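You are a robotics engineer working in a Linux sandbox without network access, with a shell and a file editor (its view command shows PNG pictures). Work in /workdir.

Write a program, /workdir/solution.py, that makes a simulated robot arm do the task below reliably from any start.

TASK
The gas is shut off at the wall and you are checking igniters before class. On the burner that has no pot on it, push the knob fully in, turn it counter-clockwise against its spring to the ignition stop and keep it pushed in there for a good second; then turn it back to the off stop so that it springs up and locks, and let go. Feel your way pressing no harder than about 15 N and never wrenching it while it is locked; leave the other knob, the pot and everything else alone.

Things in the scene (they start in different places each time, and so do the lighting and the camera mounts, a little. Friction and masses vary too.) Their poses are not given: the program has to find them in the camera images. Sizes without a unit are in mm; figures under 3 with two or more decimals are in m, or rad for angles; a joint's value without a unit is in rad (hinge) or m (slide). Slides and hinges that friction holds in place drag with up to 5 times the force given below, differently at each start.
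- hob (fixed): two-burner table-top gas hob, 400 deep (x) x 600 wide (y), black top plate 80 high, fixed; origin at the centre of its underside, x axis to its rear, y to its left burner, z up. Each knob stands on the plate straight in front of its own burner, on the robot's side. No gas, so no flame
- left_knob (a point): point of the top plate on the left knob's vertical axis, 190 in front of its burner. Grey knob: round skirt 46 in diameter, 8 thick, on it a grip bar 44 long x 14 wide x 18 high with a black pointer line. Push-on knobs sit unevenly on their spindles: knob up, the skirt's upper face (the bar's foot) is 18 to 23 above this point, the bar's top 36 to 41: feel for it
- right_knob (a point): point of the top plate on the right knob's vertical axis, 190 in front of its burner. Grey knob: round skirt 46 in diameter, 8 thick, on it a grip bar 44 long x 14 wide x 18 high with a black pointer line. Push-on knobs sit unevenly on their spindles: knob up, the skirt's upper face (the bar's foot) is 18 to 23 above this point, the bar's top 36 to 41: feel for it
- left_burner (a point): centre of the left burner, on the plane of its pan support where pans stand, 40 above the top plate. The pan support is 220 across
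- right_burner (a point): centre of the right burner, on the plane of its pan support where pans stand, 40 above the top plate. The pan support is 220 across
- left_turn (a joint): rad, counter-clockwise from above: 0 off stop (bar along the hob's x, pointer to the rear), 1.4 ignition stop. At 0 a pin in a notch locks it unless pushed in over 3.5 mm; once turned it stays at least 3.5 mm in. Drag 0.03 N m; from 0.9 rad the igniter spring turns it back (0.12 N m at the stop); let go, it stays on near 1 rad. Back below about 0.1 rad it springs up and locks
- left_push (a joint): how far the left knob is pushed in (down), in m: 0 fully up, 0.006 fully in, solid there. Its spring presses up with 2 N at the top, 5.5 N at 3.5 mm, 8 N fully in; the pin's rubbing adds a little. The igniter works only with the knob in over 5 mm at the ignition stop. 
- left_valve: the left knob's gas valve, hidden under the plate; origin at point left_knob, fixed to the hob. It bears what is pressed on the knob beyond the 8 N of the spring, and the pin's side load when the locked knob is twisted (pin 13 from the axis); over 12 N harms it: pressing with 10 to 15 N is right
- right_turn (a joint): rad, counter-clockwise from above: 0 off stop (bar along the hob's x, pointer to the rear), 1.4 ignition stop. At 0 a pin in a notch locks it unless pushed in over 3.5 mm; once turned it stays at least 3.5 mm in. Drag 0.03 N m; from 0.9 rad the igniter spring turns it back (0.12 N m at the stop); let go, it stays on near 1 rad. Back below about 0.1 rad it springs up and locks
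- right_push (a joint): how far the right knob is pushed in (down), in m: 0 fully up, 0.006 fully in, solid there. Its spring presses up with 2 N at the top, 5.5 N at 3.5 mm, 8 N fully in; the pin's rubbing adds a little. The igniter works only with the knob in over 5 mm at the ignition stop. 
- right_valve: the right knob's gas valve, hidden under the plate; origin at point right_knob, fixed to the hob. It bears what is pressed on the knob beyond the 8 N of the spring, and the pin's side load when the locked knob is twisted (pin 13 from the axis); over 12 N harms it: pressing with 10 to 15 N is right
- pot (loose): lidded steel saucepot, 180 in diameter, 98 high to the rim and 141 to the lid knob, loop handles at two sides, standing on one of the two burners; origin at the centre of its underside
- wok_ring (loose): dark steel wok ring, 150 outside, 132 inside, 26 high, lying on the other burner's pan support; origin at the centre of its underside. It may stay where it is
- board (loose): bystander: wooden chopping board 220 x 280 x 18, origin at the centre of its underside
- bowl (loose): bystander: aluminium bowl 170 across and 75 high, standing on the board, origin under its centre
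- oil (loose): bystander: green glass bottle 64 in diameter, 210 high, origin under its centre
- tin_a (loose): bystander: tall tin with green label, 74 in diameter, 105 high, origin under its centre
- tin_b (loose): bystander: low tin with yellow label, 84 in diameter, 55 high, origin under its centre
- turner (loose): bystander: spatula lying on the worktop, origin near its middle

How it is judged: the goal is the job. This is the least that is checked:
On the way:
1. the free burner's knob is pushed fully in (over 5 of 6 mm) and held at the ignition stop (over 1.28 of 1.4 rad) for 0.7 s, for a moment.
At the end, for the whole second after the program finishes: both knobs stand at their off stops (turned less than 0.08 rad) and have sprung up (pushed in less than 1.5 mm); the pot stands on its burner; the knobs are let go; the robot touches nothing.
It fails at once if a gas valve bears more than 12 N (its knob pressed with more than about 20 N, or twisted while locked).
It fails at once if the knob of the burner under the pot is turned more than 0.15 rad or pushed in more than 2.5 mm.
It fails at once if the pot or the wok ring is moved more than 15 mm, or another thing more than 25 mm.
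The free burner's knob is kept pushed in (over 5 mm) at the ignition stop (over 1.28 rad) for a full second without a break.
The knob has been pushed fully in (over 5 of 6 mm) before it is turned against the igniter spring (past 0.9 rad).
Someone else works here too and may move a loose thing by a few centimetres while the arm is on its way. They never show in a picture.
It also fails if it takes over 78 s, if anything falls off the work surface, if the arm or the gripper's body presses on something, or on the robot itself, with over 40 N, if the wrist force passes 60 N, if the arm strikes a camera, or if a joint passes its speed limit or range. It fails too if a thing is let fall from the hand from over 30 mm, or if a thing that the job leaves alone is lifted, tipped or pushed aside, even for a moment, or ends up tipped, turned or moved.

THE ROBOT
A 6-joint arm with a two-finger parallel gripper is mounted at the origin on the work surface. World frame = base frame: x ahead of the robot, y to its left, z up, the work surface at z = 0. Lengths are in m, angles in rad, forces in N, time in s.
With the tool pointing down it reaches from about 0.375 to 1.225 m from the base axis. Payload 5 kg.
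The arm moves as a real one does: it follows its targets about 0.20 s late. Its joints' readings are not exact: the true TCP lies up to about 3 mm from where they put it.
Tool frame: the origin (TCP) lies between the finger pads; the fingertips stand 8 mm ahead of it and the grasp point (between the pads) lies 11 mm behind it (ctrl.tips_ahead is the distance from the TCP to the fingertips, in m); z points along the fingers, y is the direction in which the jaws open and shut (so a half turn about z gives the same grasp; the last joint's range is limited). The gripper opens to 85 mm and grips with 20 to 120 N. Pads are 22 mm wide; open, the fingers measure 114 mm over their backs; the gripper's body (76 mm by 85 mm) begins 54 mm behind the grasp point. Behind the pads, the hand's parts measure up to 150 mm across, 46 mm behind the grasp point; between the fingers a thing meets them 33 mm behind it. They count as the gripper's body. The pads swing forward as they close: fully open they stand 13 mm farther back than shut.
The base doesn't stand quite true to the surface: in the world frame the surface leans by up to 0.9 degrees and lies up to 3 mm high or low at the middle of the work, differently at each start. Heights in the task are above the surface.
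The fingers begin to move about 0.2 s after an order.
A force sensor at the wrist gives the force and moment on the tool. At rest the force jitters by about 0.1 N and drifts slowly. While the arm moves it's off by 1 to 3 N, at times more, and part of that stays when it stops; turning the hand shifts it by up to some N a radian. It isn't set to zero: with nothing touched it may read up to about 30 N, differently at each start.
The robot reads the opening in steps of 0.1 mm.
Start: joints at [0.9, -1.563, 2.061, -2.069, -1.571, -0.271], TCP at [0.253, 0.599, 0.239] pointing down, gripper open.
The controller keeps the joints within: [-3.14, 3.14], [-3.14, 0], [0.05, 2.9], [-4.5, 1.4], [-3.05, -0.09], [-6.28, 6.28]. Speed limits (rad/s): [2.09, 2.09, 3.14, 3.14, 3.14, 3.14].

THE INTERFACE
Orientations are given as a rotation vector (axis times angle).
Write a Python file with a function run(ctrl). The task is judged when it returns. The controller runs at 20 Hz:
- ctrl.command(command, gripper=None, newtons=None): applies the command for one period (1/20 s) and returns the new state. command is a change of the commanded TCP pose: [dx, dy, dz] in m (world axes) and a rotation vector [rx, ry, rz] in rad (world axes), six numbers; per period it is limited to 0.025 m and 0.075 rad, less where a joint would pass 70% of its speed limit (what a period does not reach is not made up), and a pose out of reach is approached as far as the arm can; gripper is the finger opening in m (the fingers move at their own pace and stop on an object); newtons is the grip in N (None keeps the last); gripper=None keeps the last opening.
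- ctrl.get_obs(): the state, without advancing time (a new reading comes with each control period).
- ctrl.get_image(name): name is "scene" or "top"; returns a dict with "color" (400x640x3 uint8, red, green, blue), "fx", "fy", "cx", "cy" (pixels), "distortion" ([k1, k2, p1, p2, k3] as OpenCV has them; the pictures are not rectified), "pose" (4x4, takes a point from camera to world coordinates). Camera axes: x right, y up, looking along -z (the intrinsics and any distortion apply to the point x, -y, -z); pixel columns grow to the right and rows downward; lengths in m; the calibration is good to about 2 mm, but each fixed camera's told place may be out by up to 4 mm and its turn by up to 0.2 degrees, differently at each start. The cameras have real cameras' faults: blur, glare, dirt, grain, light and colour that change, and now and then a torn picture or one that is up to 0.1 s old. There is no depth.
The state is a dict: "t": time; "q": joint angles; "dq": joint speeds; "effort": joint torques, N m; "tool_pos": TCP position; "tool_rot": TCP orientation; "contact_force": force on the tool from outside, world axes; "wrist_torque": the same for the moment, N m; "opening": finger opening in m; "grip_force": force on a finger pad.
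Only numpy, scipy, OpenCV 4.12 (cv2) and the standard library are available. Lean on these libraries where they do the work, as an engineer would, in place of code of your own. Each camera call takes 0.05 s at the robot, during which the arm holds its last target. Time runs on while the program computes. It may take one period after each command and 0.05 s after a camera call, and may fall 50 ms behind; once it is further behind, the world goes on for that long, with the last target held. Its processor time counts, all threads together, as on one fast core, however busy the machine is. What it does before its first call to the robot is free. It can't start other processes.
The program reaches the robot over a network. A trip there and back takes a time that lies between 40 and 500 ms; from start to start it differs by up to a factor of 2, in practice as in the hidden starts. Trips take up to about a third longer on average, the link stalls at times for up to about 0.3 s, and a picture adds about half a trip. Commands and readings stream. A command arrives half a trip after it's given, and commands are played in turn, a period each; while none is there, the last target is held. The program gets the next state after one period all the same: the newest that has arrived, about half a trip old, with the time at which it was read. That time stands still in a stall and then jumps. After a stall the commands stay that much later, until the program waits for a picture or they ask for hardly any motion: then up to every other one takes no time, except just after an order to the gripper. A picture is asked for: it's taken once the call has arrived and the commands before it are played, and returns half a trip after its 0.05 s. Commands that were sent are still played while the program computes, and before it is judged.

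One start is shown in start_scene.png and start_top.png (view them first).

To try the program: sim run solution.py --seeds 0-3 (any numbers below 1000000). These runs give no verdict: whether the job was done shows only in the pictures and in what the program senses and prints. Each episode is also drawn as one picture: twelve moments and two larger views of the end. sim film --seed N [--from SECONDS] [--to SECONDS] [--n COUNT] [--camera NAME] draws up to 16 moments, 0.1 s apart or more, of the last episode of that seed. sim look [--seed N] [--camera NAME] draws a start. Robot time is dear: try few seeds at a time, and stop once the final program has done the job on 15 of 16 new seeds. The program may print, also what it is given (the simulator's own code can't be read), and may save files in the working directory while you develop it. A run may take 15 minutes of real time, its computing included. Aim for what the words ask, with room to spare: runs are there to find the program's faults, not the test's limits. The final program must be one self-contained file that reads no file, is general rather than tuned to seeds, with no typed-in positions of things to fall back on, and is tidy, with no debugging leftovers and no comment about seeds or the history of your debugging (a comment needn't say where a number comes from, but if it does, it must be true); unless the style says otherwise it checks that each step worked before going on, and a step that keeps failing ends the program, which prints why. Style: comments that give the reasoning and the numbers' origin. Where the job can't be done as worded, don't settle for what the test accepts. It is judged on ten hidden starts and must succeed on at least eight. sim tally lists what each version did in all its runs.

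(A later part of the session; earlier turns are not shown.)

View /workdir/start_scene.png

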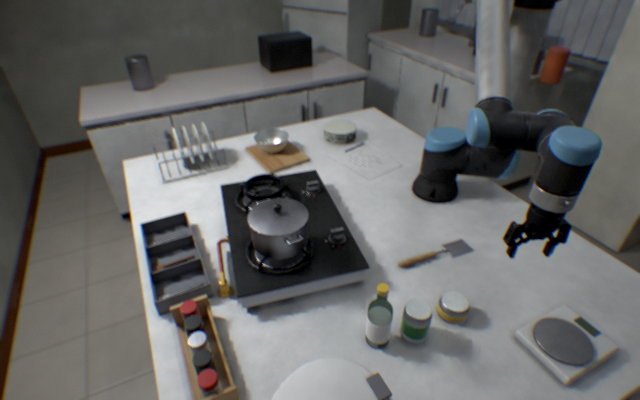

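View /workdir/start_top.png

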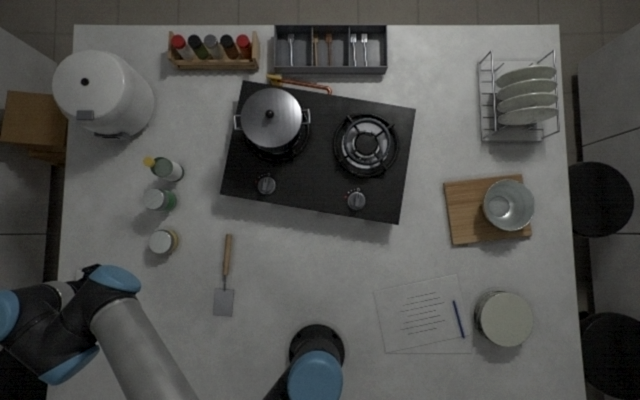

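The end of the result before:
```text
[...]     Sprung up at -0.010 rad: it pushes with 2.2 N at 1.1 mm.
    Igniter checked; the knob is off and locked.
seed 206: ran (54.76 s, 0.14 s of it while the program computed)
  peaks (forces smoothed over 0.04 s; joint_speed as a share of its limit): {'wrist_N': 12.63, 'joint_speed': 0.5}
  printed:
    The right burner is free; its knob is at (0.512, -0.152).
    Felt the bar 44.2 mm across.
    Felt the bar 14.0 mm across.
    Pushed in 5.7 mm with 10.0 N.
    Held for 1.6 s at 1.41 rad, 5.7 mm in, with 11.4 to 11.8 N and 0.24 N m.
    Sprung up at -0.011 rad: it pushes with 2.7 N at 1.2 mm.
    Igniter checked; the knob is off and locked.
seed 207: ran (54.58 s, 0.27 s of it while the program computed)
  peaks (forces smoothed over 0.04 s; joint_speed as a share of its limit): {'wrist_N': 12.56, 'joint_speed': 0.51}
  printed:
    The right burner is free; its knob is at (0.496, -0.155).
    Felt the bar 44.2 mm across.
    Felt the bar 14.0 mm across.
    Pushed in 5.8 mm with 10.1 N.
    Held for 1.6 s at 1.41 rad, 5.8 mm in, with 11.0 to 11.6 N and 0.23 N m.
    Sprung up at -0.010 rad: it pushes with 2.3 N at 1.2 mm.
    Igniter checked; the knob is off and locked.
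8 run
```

```bash
cd /workdir; sim run solution.py --seeds 208-215 | grep -v drawn; sim tally; python3 - <<'E'
import cv2,glob,numpy as np
ims=[]
for s in range(200,216):
    im=cv2.imread(glob.glob(f'pics/film_*_{s}.png')[0]); a=cv2.resize(im[:225,:300],(400,300)); b=cv2.resize(im[675:,600:],(400,300),interpolation=cv2.INTER_AREA)
    p=np.hstack([a[40:,40:280],b[40:,40:280]]); cv2.putText(p,str(s),(5,20),0,.6,(0,255,255),2); ims.append(p)
cv2.imwrite('pics/ends.png',np.vstack([np.hstack(ims[i:i+4]) for i in range(0,16,4)]))
E
sed -n '160,$p' solution.py
```

View /workdir/pics/ends.png

```text
seed 208: ran (59.15 s, 0.23 s of it while the program computed)
  peaks (forces smoothed over 0.04 s; joint_speed as a share of its limit): {'wrist_N': 13.53, 'joint_speed': 0.48}
  printed:
    The right burner is free; its knob is at (0.534, -0.125).
    Felt the bar 44.2 mm across.
    Felt the bar 14.0 mm across.
    Pushed in 5.9 mm with 10.5 N.
    Held for 1.6 s at 1.42 rad, 5.9 mm in, with 11.0 to 11.9 N and 0.32 N m.
    Sprung up at -0.014 rad: it pushes with 2.2 N at 1.2 mm.
    Igniter checked; the knob is off and locked.
seed 209: ran (56.83 s, 0.18 s of it while the program computed)
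  peaks (forces smoothed over 0.04 s; joint_speed as a share of its limit): {'wrist_N': 12.95, 'joint_speed': 0.53}
  printed:
    The right burner is free; its knob is at (0.461, -0.103).
    Felt the bar 44.3 mm across.
    Felt the bar 14.0 mm across.
    Pushed in 5.7 mm with 10.2 N.
    Held for 1.6 s at 1.41 rad, 5.7 mm in, with 10.9 to 12.0 N and 0.26 N m.
    Sprung up at -0.011 rad: it pushes with 2.3 N at 1.2 mm.
    Igniter checked; the knob is off and locked.
seed 210: ran (63.29 s, 0.29 s of it while the program computed)
  peaks (forces smoothed over 0.04 s; joint_speed as a share of its limit): {'wrist_N': 13.39, 'joint_speed': 0.49}
  printed:
    The right burner is free; its knob is at (0.528, -0.136).
    Felt the bar 44.3 mm across.
    Trying again: a finger came down on the bar.
    Felt the bar 14.2 mm across.
    Pushed in 5.9 mm with 9.6 N.
    Held for 1.6 s at 1.41 rad, 5.9 mm in, with 11.2 to 11.7 N and 0.26 N m.
    Sprung up at -0.011 rad: it pushes with 2.3 N at 1.2 mm.
    Igniter checked; the knob is off and locked.
seed 211: ran (59.86 s, 0.2 s of it while the program computed)
  peaks (forces smoothed over 0.04 s; joint_speed as a share of its limit): {'wrist_N': 13.06, 'joint_speed': 0.43}
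  printed:
    The left burner is free; its knob is at (0.486, 0.117).
    Felt the bar 44.3 mm across.
    Felt the bar 14.0 mm across.
    Pushed in 6.0 mm with 9.8 N.
    Held for 1.6 s at 1.41 rad, 5.9 mm in, with 10.9 to 11.9 N and 0.22 N m.
    Sprung up at -0.008 rad: it pushes with 2.3 N at 1.2 mm.
    Igniter checked; the knob is off and locked.
seed 212: ran (55.77 s, 0.26 s of it while the program computed)
  peaks (forces smoothed over 0.04 s; joint_speed as a share of its limit): {'wrist_N': 12.85, 'joint_speed': 0.5}
  printed:
    The right burner is free; its knob is at (0.533, -0.205).
    Felt the bar 44.2 mm across.
    Felt the bar 14.0 mm across.
    Pushed in 5.7 mm with 9.5 N.
    Held for 1.6 s at 1.41 rad, 5.6 mm in, with 11.2 to 11.7 N and 0.23 N m.
    Sprung up at -0.010 rad: it pushes with 2.4 N at 1.2 mm.
    Igniter checked; the knob is off and locked.
seed 213: ran (56.31 s, 0.26 s of it while the program computed)
  peaks (forces smoothed over 0.04 s; joint_speed as a share of its limit): {'wrist_N': 12.98, 'joint_speed': 0.4}
  printed:
    The left burner is free; its knob is at (0.518, 0.194).
    Felt the bar 44.3 mm across.
    Felt the bar 14.1 mm across.
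    Pushed in 5.7 mm with 9.8 N.
    Held for 1.6 s at 1.41 rad, 5.7 mm in, with 11.2 to 11.8 N and 0.31 N m.
    Sprung up at -0.017 rad: it pushes with 2.3 N at 1.2 mm.
    Igniter checked; the knob is off and locked.
seed 214: ran (58.68 s, 0.17 s of it while the program computed)
  peaks (forces smoothed over 0.04 s; joint_speed as a share of its limit): {'wrist_N': 14.22, 'joint_speed': 0.51}
  printed:
    The right burner is free; its knob is at (0.510, -0.191).
    Felt the bar 44.1 mm across.
    Felt the bar 14.1 mm across.
    Pushed in 6.0 mm with 10.4 N.
    Held for 1.6 s at 1.41 rad, 5.9 mm in, with 11.2 to 11.9 N and 0.21 N m.
    Sprung up at -0.008 rad: it pushes with 2.0 N at 1.2 mm.
    Igniter checked; the knob is off and locked.
seed 215: ran (54.08 s, 0.28 s of it while the program computed)
  peaks (forces smoothed over 0.04 s; joint_speed as a share of its limit): {'wrist_N': 12.72, 'joint_speed': 0.44}
  printed:
    The left burner is free; its knob is at (0.507, 0.052).
    Felt the bar 44.2 mm across.
    Felt the bar 14.1 mm across.
    Pushed in 5.9 mm with 10.1 N.
    Held for 1.6 s at 1.41 rad, 5.8 mm in, with 10.9 to 11.8 N and 0.25 N m.
    Sprung up at -0.010 rad: it pushes with 2.5 N at 1.2 mm.
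    Igniter checked; the knob is off and locked.
8 run
version 1, grab.py: 2 runs, on seeds 0-1; peak wrist force 0 N, highest fall 0 mm, largest shift of a thing to be left alone 0 mm
version 2, grab.py: 10 runs, on seeds 2-11; peak wrist force 0 N, highest fall 0 mm, largest shift of a thing to be left alone 0 mm
version 3, exp1.py: 1 runs, on seeds 0; peak wrist force 16 N, highest fall 0 mm, largest shift of a thing to be left alone 0 mm
version 4, dev.py: 1 runs, on seeds 1; peak wrist force 16 N, highest fall 0 mm, largest shift of a thing to be left alone 0 mm
version 5, dev.py: 4 runs, on seeds 2-5; peak wrist force 14 N, highest fall 0 mm, largest shift of a thing to be left alone 0 mm
version 6, dev.py: 2 runs, on seeds 5-6; peak wrist force 12 N, highest fall 0 mm, largest shift of a thing to be left alone 0 mm
version 7, dev.py: 1 runs, on seeds 6; peak wrist force 12 N, highest fall 0 mm, largest shift of a thing to be left alone 0 mm
version 8, solution.py: 8 runs, on seeds 100-107; peak wrist force 14 N, highest fall 0 mm, largest shift of a thing to be left alone 0 mm
version 9, dev.py: 1 runs, on seeds 101; peak wrist force 13 N, highest fall 0 mm, largest shift of a thing to be left alone 0 mm
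version 10, solution.py as it stands: 17 runs, on seeds 101,200-215; peak wrist force 14 N, highest fall 0 mm, largest shift of a thing to be left alone 0 mm
    if max(left, right) < 2 * min(left, right):     # measured: the lid wins by 3.7 times or more
        raise Failed("cannot tell which burner the pot stands on")
    name, side = ("left", 1) if left < right else ("right", -1)
    return name, hob_to_world(hob, x, side * y, PLATE_Z), hob[2]


# ---------------------------------------------------------------- moving

def eased_steps(duration):
    """Shares of a minimum-jerk move, one per period; its peak speed is 1.875 times the mean."""
    u = np.linspace(0, 1, int(np.ceil(duration / PERIOD)) + 1)
    return np.diff(u ** 3 * (10 - 15 * u + 6 * u * u))


class Arm:
    """The downward-pointing hand: its commanded position and yaw, and its newest readings."""

    def __init__(self, ctrl):
        self.ctrl = ctrl
        self.obs = ctrl.get_obs()
        self.fresh = True
        self.zero = np.zeros(6)
        self.history = []                       # (yaw, wrench) of each new reading
        self.sync()

    @property
    def position(self):
        return np.array(self.obs["tool_pos"])

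    @property
    def yaw(self):
        matrix = Rotation.from_rotvec(self.obs["tool_rot"]).as_matrix()
        return np.arctan2(matrix[1, 0], matrix[0, 0])

    @property
    def wrench(self):
        return np.r_[self.obs["contact_force"], self.obs["wrist_torque"]]

    def sync(self):
        """At rest in free air the target is where the hand is."""
        self.target, self.target_yaw = self.position, self.yaw

    def step(self, move=(0, 0, 0), turn=0.0, opening=None):
        before = self.obs["t"]
        self.obs = self.ctrl.command(np.r_[move, 0, 0, turn], gripper=opening, newtons=GRIP)
        self.fresh = self.obs["t"] > before     # False while the link stalls
        if self.fresh:
            self.history.append((self.yaw, self.wrench))
        self.target = self.target + move
        self.target_yaw += turn

    def glide(self, position, yaw=None, speed=0.06, opening=None):
        """Move through free air, with the given peak speed and at most 1.3 rad/s."""
        move = position - self.target
        turn = 0.0 if yaw is None else yaw - self.target_yaw
        if opening is not None:
            self.step(opening=opening)
        for share in eased_steps(max(0.3, 1.875 * np.linalg.norm(move) / speed, 1.875 * abs(turn) / 1.3)):
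            self.step(move * share, turn * share)

    def rest(self):
        """Wait until hand and fingers stand still; return the mean wrench then."""
        start, seen = self.obs["t"], []
        while self.obs["t"] < start + 3:
            self.step()
            if self.fresh:
                # 10 mm of lever puts the yaw on the scale of the lengths.
                seen.append(np.r_[self.position, 0.01 * self.yaw, self.obs["opening"], self.wrench])
            last = np.array(seen[-5:])
            # An order shows in the readings about 0.35 s later (measured).
            if len(seen) >= 5 and self.obs["t"] > start + 0.55 and np.ptp(last[:, :5], axis=0).max() < 0.00015:
                return last[:, 5:].mean(axis=0)
        raise Failed("the arm does not come to rest")

    def tare(self):
        self.zero = self.rest()

    def turn_and_calibrate(self, yaw):
        """Turn in free air; return how the sensor's zero depends on the angle from `yaw`.

        The zero bends by as much as the knob's own torque over a quarter turn, and
        a cubic follows it to within the jitter (measured). Returns its coefficients.
        """
        self.rest()
        start = len(self.history) - 3
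        self.glide(self.target, yaw)
        self.rest()
        yaws, wrenches = map(np.array, zip(*self.history[start:]))
        shift = polynomial.polyfit(yaws - yaw, wrenches, 3)
        shift[0] = 0    # the constant part is left to tare()
        return shift

    def set_opening(self, opening):
        """Open or shut the empty jaws, and tare the sensor once they are there."""
        self.step(opening=opening)
        for _ in range(3):
            self.tare()
            if abs(self.obs["opening"] - opening) < 0.0006:
                return
        raise Failed(f"the jaws do not reach {opening * 1000:.0f} mm")

    def touching(self):
        """The pads feel the lightest touch; the noisier wrist covers the rest of the hand."""
        return self.obs["grip_force"] > 0.25 or np.linalg.norm((self.wrench - self.zero)[:3]) > 4

    def creep(self, direction, distance, lead, stop):
        """Advance until stop() holds (True) or the distance is covered (False).

        The target is never more than `lead` ahead of the last reading, so the
        overrun into a contact is bounded however late or stalled the link is.
        """
        goal = self.target @ direction + distance
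        deadline = self.obs["t"] + 3 + 1.5 * distance / lead
        while not stop():
            if self.position @ direction > goal - lead / 2 and self.target @ direction > goal - 1e-9:
                return False
            if self.obs["t"] > deadline:
                raise Failed("the arm does not follow its target")
            room = min(self.position @ direction + lead, goal) - self.target @ direction
            self.step(direction * np.clip(room, 0, lead / 6))
        return True

    def touch(self, direction, distance, lead):
        """Feel along direction and back off at once; return the contact's position and force."""
        if not self.creep(direction, distance, lead, self.touching):
            raise Failed("felt nothing where the knob should be")
        contact, force = self.position, -(self.wrench - self.zero)[:3] @ direction
        self.step(direction * ((contact - self.target) @ direction - lead))
        return contact, force


def attempt(action, *choices):
    """Try action with each choice in turn; the last failure stands."""
    for choice in choices[:-1]:
        try:
            return action(choice)
        except Failed as reason:
            print(f"Trying again: {reason}.")
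    return action(choices[-1])


# ---------------------------------------------------------------- feeling for the knob

def pad_setback(opening):
    """How far the pads stand back from their shut place: roughly a parabola, 13 mm when open."""
    return 0.013 * (opening / 0.085) ** 2


def feel_top(arm, above):
    """TCP height at which the shut fingertips meet the bar's top, searching down from `above`."""
    if arm.target[2] < above[2] - 0.001:    # after a miss, rise before moving over
        arm.glide(np.r_[arm.target[:2], above[2]])
    arm.glide(above)
    arm.set_opening(0.0)
    # The knob's spring yields 1 mm per N beyond 2 N, so 2.5 mm of overrun is gentle.
    contact, force = arm.touch(-UP, 0.028, 0.0025)
    return contact[2] + max(force - 2, 0) / 1000


def feel_middle(arm, top, axis, size, clearance):
    """Centre the hand on the bar along the jaws' axis, by touching it with each pad in turn."""
    opening = size + 2 * clearance
    arm.glide(np.r_[arm.target[:2], top + 0.003])
    arm.set_opening(opening)
    # The tips go about half way down the bar's side, clear of the skirt.
    if arm.creep(-UP, 0.012 + pad_setback(opening), 0.004, arm.touching):
        arm.glide(np.r_[arm.target[:2], top + 0.003])
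        raise Failed("a finger came down on the bar")
    arm.tare()
    gap = (arm.obs["opening"] - size) / 2

    def side(direction, distance):
        # Sideways the hand gives 1 mm per 7 N (measured), so 1 mm of overrun is 7 N at most:
        # even at a pad's edge, half the 0.156 N m that harms a locked knob.
        contact, force = arm.touch(direction, distance, 0.001)
        return contact @ axis - direction @ axis * force / 7000

    first = side(axis, 2 * gap + 0.002)
    # The other pad must meet the bar two gaps back: hurry to 1.5 mm short of there.
    arm.glide(arm.target + axis * (first - 2 * gap + 0.0015 - arm.target @ axis), speed=0.04)
    arm.tare()
    second = side(-axis, 0.004)
    arm.glide(arm.target + axis * ((first + second) / 2 - arm.target @ axis), speed=0.04)
    felt = size + 2 * gap - (first - second)
    if abs(felt - size) > 0.001:
        raise Failed(f"the bar felt {felt * 1000:.1f} mm across, not {size * 1000:.0f}")
    print(f"Felt the bar {felt * 1000:.1f} mm across.")


# ---------------------------------------------------------------- working the knob

class Knob:
    """A knob that the hand is centred on, with loose jaws astride its bar."""

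    LOOSE = BAR_WIDTH + 0.002

    def __init__(self, arm, top, off_yaw, turning_shift):
        self.arm = arm
        self.skirt = top - BAR_HEIGHT       # TCP height with the tips on the raised skirt
        self.off_yaw = off_yaw
        self.turning_shift = turning_shift  # of the sensor's zero, a polynomial in the angle

    @property
    def angle(self):
        return self.arm.yaw - self.off_yaw

    @property
    def depth(self):
        return self.skirt - self.arm.position[2]

    @property
    def reaction(self):
        """Wrench of the knob on the hand."""
        return self.arm.wrench - self.arm.zero - polynomial.polyval(self.angle, self.turning_shift)

    @property
    def force(self):
        """Force with which the knob is pressed down."""
        return self.reaction[2]

    @property
    def torque(self):
        """Torque with which the knob is turned counter-clockwise."""
        return -self.reaction[5]

    def step(self, turn=0.0, opening=None):
        """One period of pressing down with PRESS and yielding to side forces.

        An error is worked off in 0.7 s, twice the arm's delay, so the loop does not ring.
        """
        excess = np.clip(self.reaction[:3] - PRESS * UP, -6, 6) if self.arm.fresh else np.zeros(3)
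        self.arm.step(excess / PRESS_STIFFNESS * PERIOD / 0.7, turn, opening)

    def press_for(self, duration):
        """Keep pressing; return rows of (force, torque, depth, angle) read meanwhile."""
        end, rows = self.arm.obs["t"] + duration, []
        while self.arm.obs["t"] < end:
            self.step()
            if self.arm.fresh:
                rows.append([self.force, self.torque, self.depth, self.angle])
        return np.array(rows)

    def push_in(self):
        # Quickly through most of the spring's travel, then slowly onto the solid end.
        self.arm.creep(-UP, STROKE - 0.0005 - self.depth, 0.003, lambda: self.force > SOLID)
        for _ in range(30):
            force, _, depth, _ = self.press_for(0.25).mean(axis=0)
            if force > SOLID:
                break
        if force <= SOLID or abs(depth - STROKE) > 0.0015:
            raise Failed(f"the knob is not fully in ({force:.1f} N at {depth * 1000:.1f} mm)")
        print(f"Pushed in {depth * 1000:.1f} mm with {force:.1f} N.")

    def grip(self):
        self.step(opening=0.0)
        for _ in range(4):
            self.press_for(0.6)
            if abs(self.arm.obs["opening"] - BAR_WIDTH) < 0.0015 and self.arm.obs["grip_force"] > GRIP / 2:
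                return
        raise Failed("the jaws did not close on the bar")

    def turn_to(self, angle):
        """Turn through the free travel, where drag and spring make 0.27 N m at most."""
        turn = self.off_yaw + angle - self.arm.target_yaw
        for share in eased_steps(max(0.4, 1.875 * abs(turn) / 0.8)):
            self.step(turn * share)
            while not self.arm.fresh:
                self.step()
            if self.torque * np.sign(turn) > 0.4:
                raise Failed(f"the knob jams at {self.angle:.2f} rad")

    def turn_to_stop(self, stop_angle, sense):
        """Turn to just short of a stop, then on until the torque rises above the running torque."""
        if sense * (stop_angle - self.angle) > 0.06:
            self.turn_to(stop_angle - sense * 0.06)
        running = []
        for _ in range(120):
            self.step(sense * 0.002 if self.arm.fresh else 0.0)
            torque, beyond = sense * self.torque, sense * (self.angle - stop_angle)
            if beyond < -0.03 or not running:
                running.append(torque)
            elif torque > np.median(running[-8:]) + 0.06:   # the reading jitters by 0.008
                self.step(self.arm.yaw - self.arm.target_yaw)   # take back the overrun
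                return
            if beyond > 0.1:
                break
        raise Failed(f"no stop felt near {stop_angle:.1f} rad")

    def hold_at_ignition(self):
        self.turn_to_stop(IGNITION_ANGLE, 1)
        for _ in range(3):
            force, torque, depth, angle = self.press_for(HOLD_TIME).T
            if force.min() > SOLID and depth.min() > 0.0052 and angle.min() > IGNITION_ANGLE - 0.06:
                print(f"Held for {HOLD_TIME} s at {angle.min():.2f} rad, {depth.min() * 1000:.1f} mm in, "
                      f"with {force.min():.1f} to {force.max():.1f} N and {torque.mean():.2f} N m.")
                return
        raise Failed("the knob does not stay in at the ignition stop")

    def let_up(self):
        """Loosen the jaws first, so that the pin drops into its notch unloaded, then rise."""
        self.step(opening=self.LOOSE)
        for _ in range(4):
            self.press_for(0.4)
            if self.arm.obs["opening"] > self.LOOSE - 0.0006:
                break
        else:
            raise Failed("the jaws do not let go of the bar")
        self.arm.glide(np.r_[self.arm.target[:2], self.skirt - 0.0015], speed=0.012)
        # A turned knob stays 3.5 mm in: only a locked one still pushes on the tips up here.
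        force = (self.arm.rest() - self.arm.zero)[2]
        if force < 1.2 or not self.arm.touching():
            raise Failed("the knob did not spring up")
        print(f"Sprung up at {self.angle:.3f} rad: it pushes with {force:.1f} N at {self.depth * 1000:.1f} mm.")

    def turn_off(self, regrip):
        """Back to the off stop and let the knob lock; a second try takes hold of it again."""
        if regrip:
            self.push_in()
            self.grip()
        self.turn_to_stop(0.0, -1)
        self.let_up()


def check_igniter(arm):
    ctrl = arm.ctrl
    name, point, yaw = attempt(lambda _: find_free_knob(take_picture(ctrl)), 1, 2, 3, 4)
    print(f"The {name} burner is free; its knob is at ({point[0]:.3f}, {point[1]:.3f}).")
    along, across = hob_to_world((0, 0, yaw), np.array([1, 0]), np.array([0, 1]), 0)

    # Arrive with the jaws opening along the bar, a quarter turn from the grasp.
    arm.glide(np.r_[arm.target[:2], TRAVEL_Z + ctrl.tips_ahead], speed=0.2, opening=0.0)
    arm.glide(np.r_[point[:2], arm.target[2]], yaw + np.pi / 2, speed=0.45)
    arm.rest()
    arm.sync()
    # Knob seating, surface and arm together put the top up to about 12 mm higher or lower.
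    above = np.r_[point[:2], BAR_TOP_Z + ctrl.tips_ahead + 0.014]
    arm.glide(above, yaw + np.pi / 2, speed=0.3)
    top = attempt(lambda shift: feel_top(arm, above + shift * across), 0.0, 0.015, -0.015)
    attempt(lambda clearance: feel_middle(arm, top, along, BAR_LENGTH, clearance), 0.008, 0.015)

    # The quarter turn to the grasp covers the angles that the knob will be turned through.
    arm.glide(np.r_[arm.target[:2], top + 0.003])
    turning_shift = arm.turn_and_calibrate(yaw)
    attempt(lambda clearance: feel_middle(arm, top, across, BAR_WIDTH, clearance), 0.008, 0.015)

    arm.set_opening(Knob.LOOSE)
    knob = Knob(arm, top, yaw, turning_shift)
    knob.push_in()
    knob.grip()
    try:
        knob.hold_at_ignition()
    finally:    # whatever happened, the knob must not be left on
        attempt(knob.turn_off, False, True)


def run(ctrl):
    arm = Arm(ctrl)
    try:
        check_igniter(arm)
        print("Igniter checked; the knob is off and locked.")
    except Failed as reason:
        print(f"Stopped: {reason}.")
        arm.step(opening=max(arm.obs["opening"], Knob.LOOSE))
        for _ in range(12):
            arm.step()
    arm.glide(arm.target + 0.06 * UP, speed=0.1)
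    for _ in range(10):
        arm.step()
```

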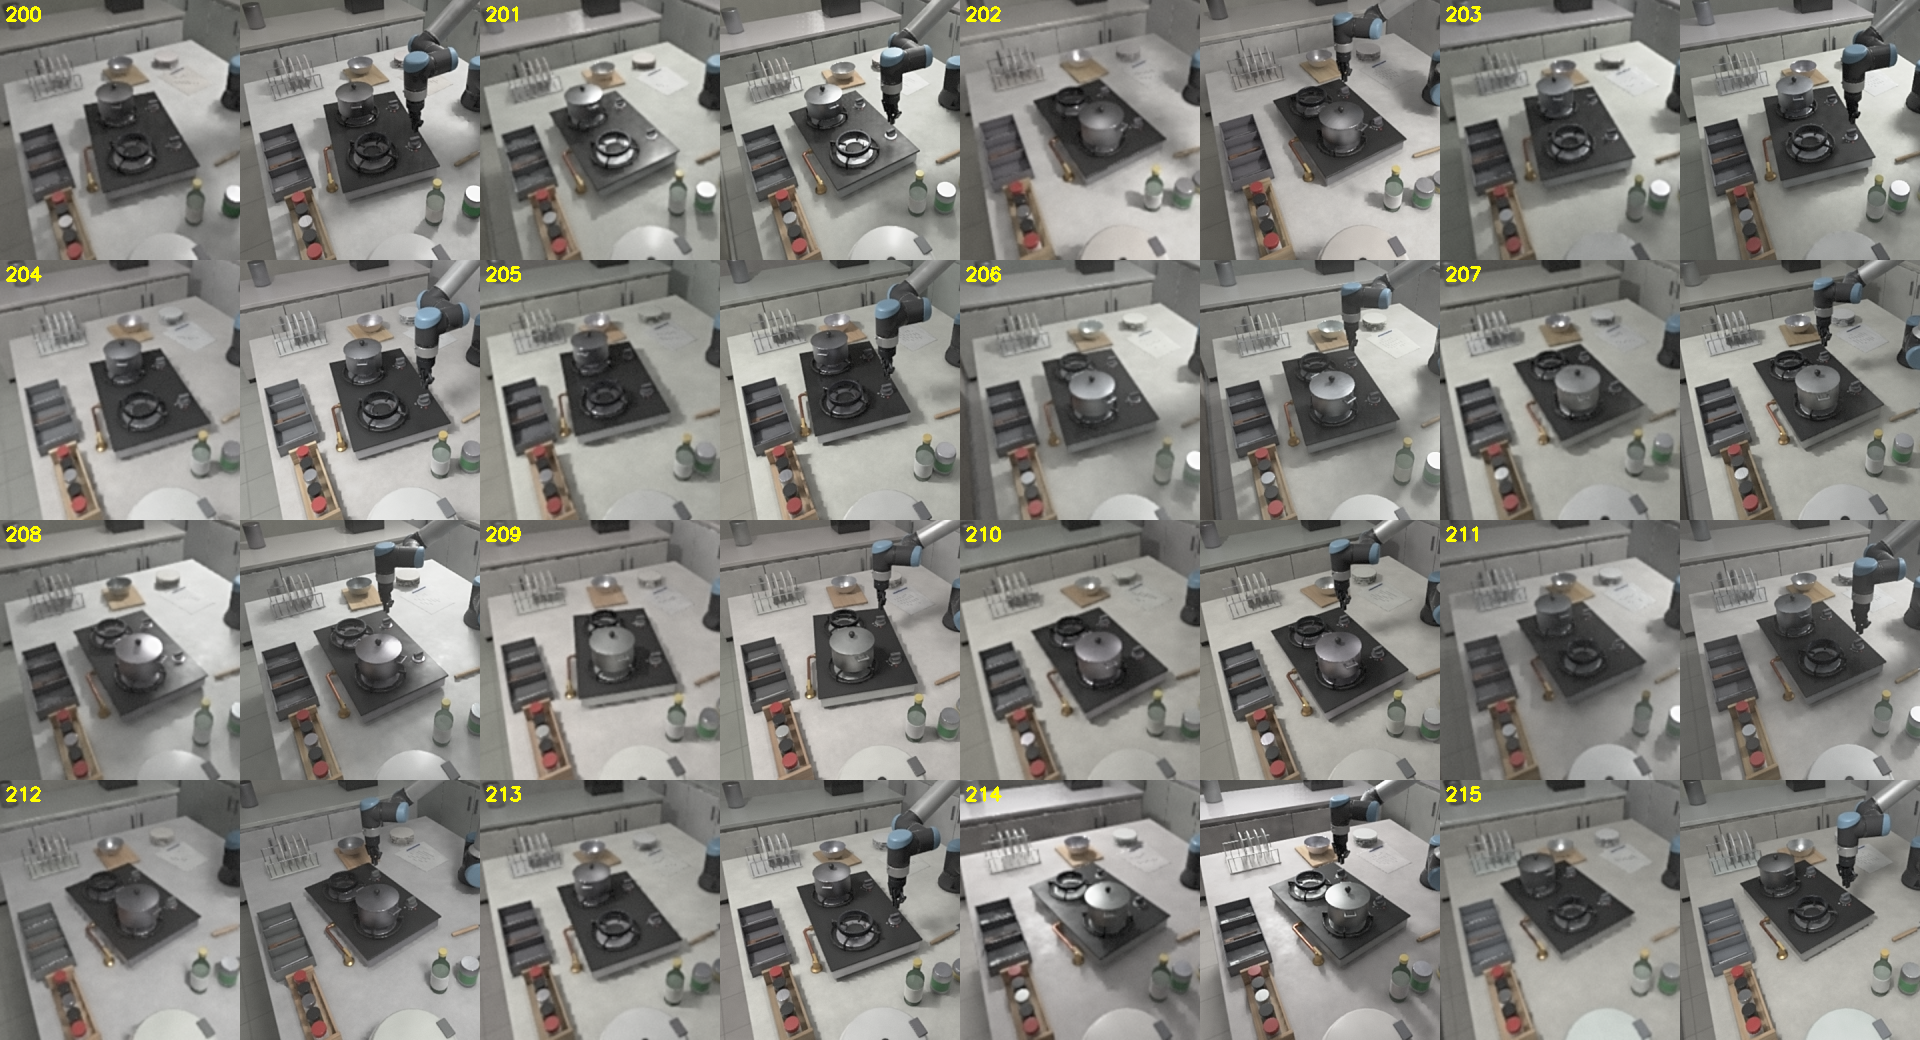

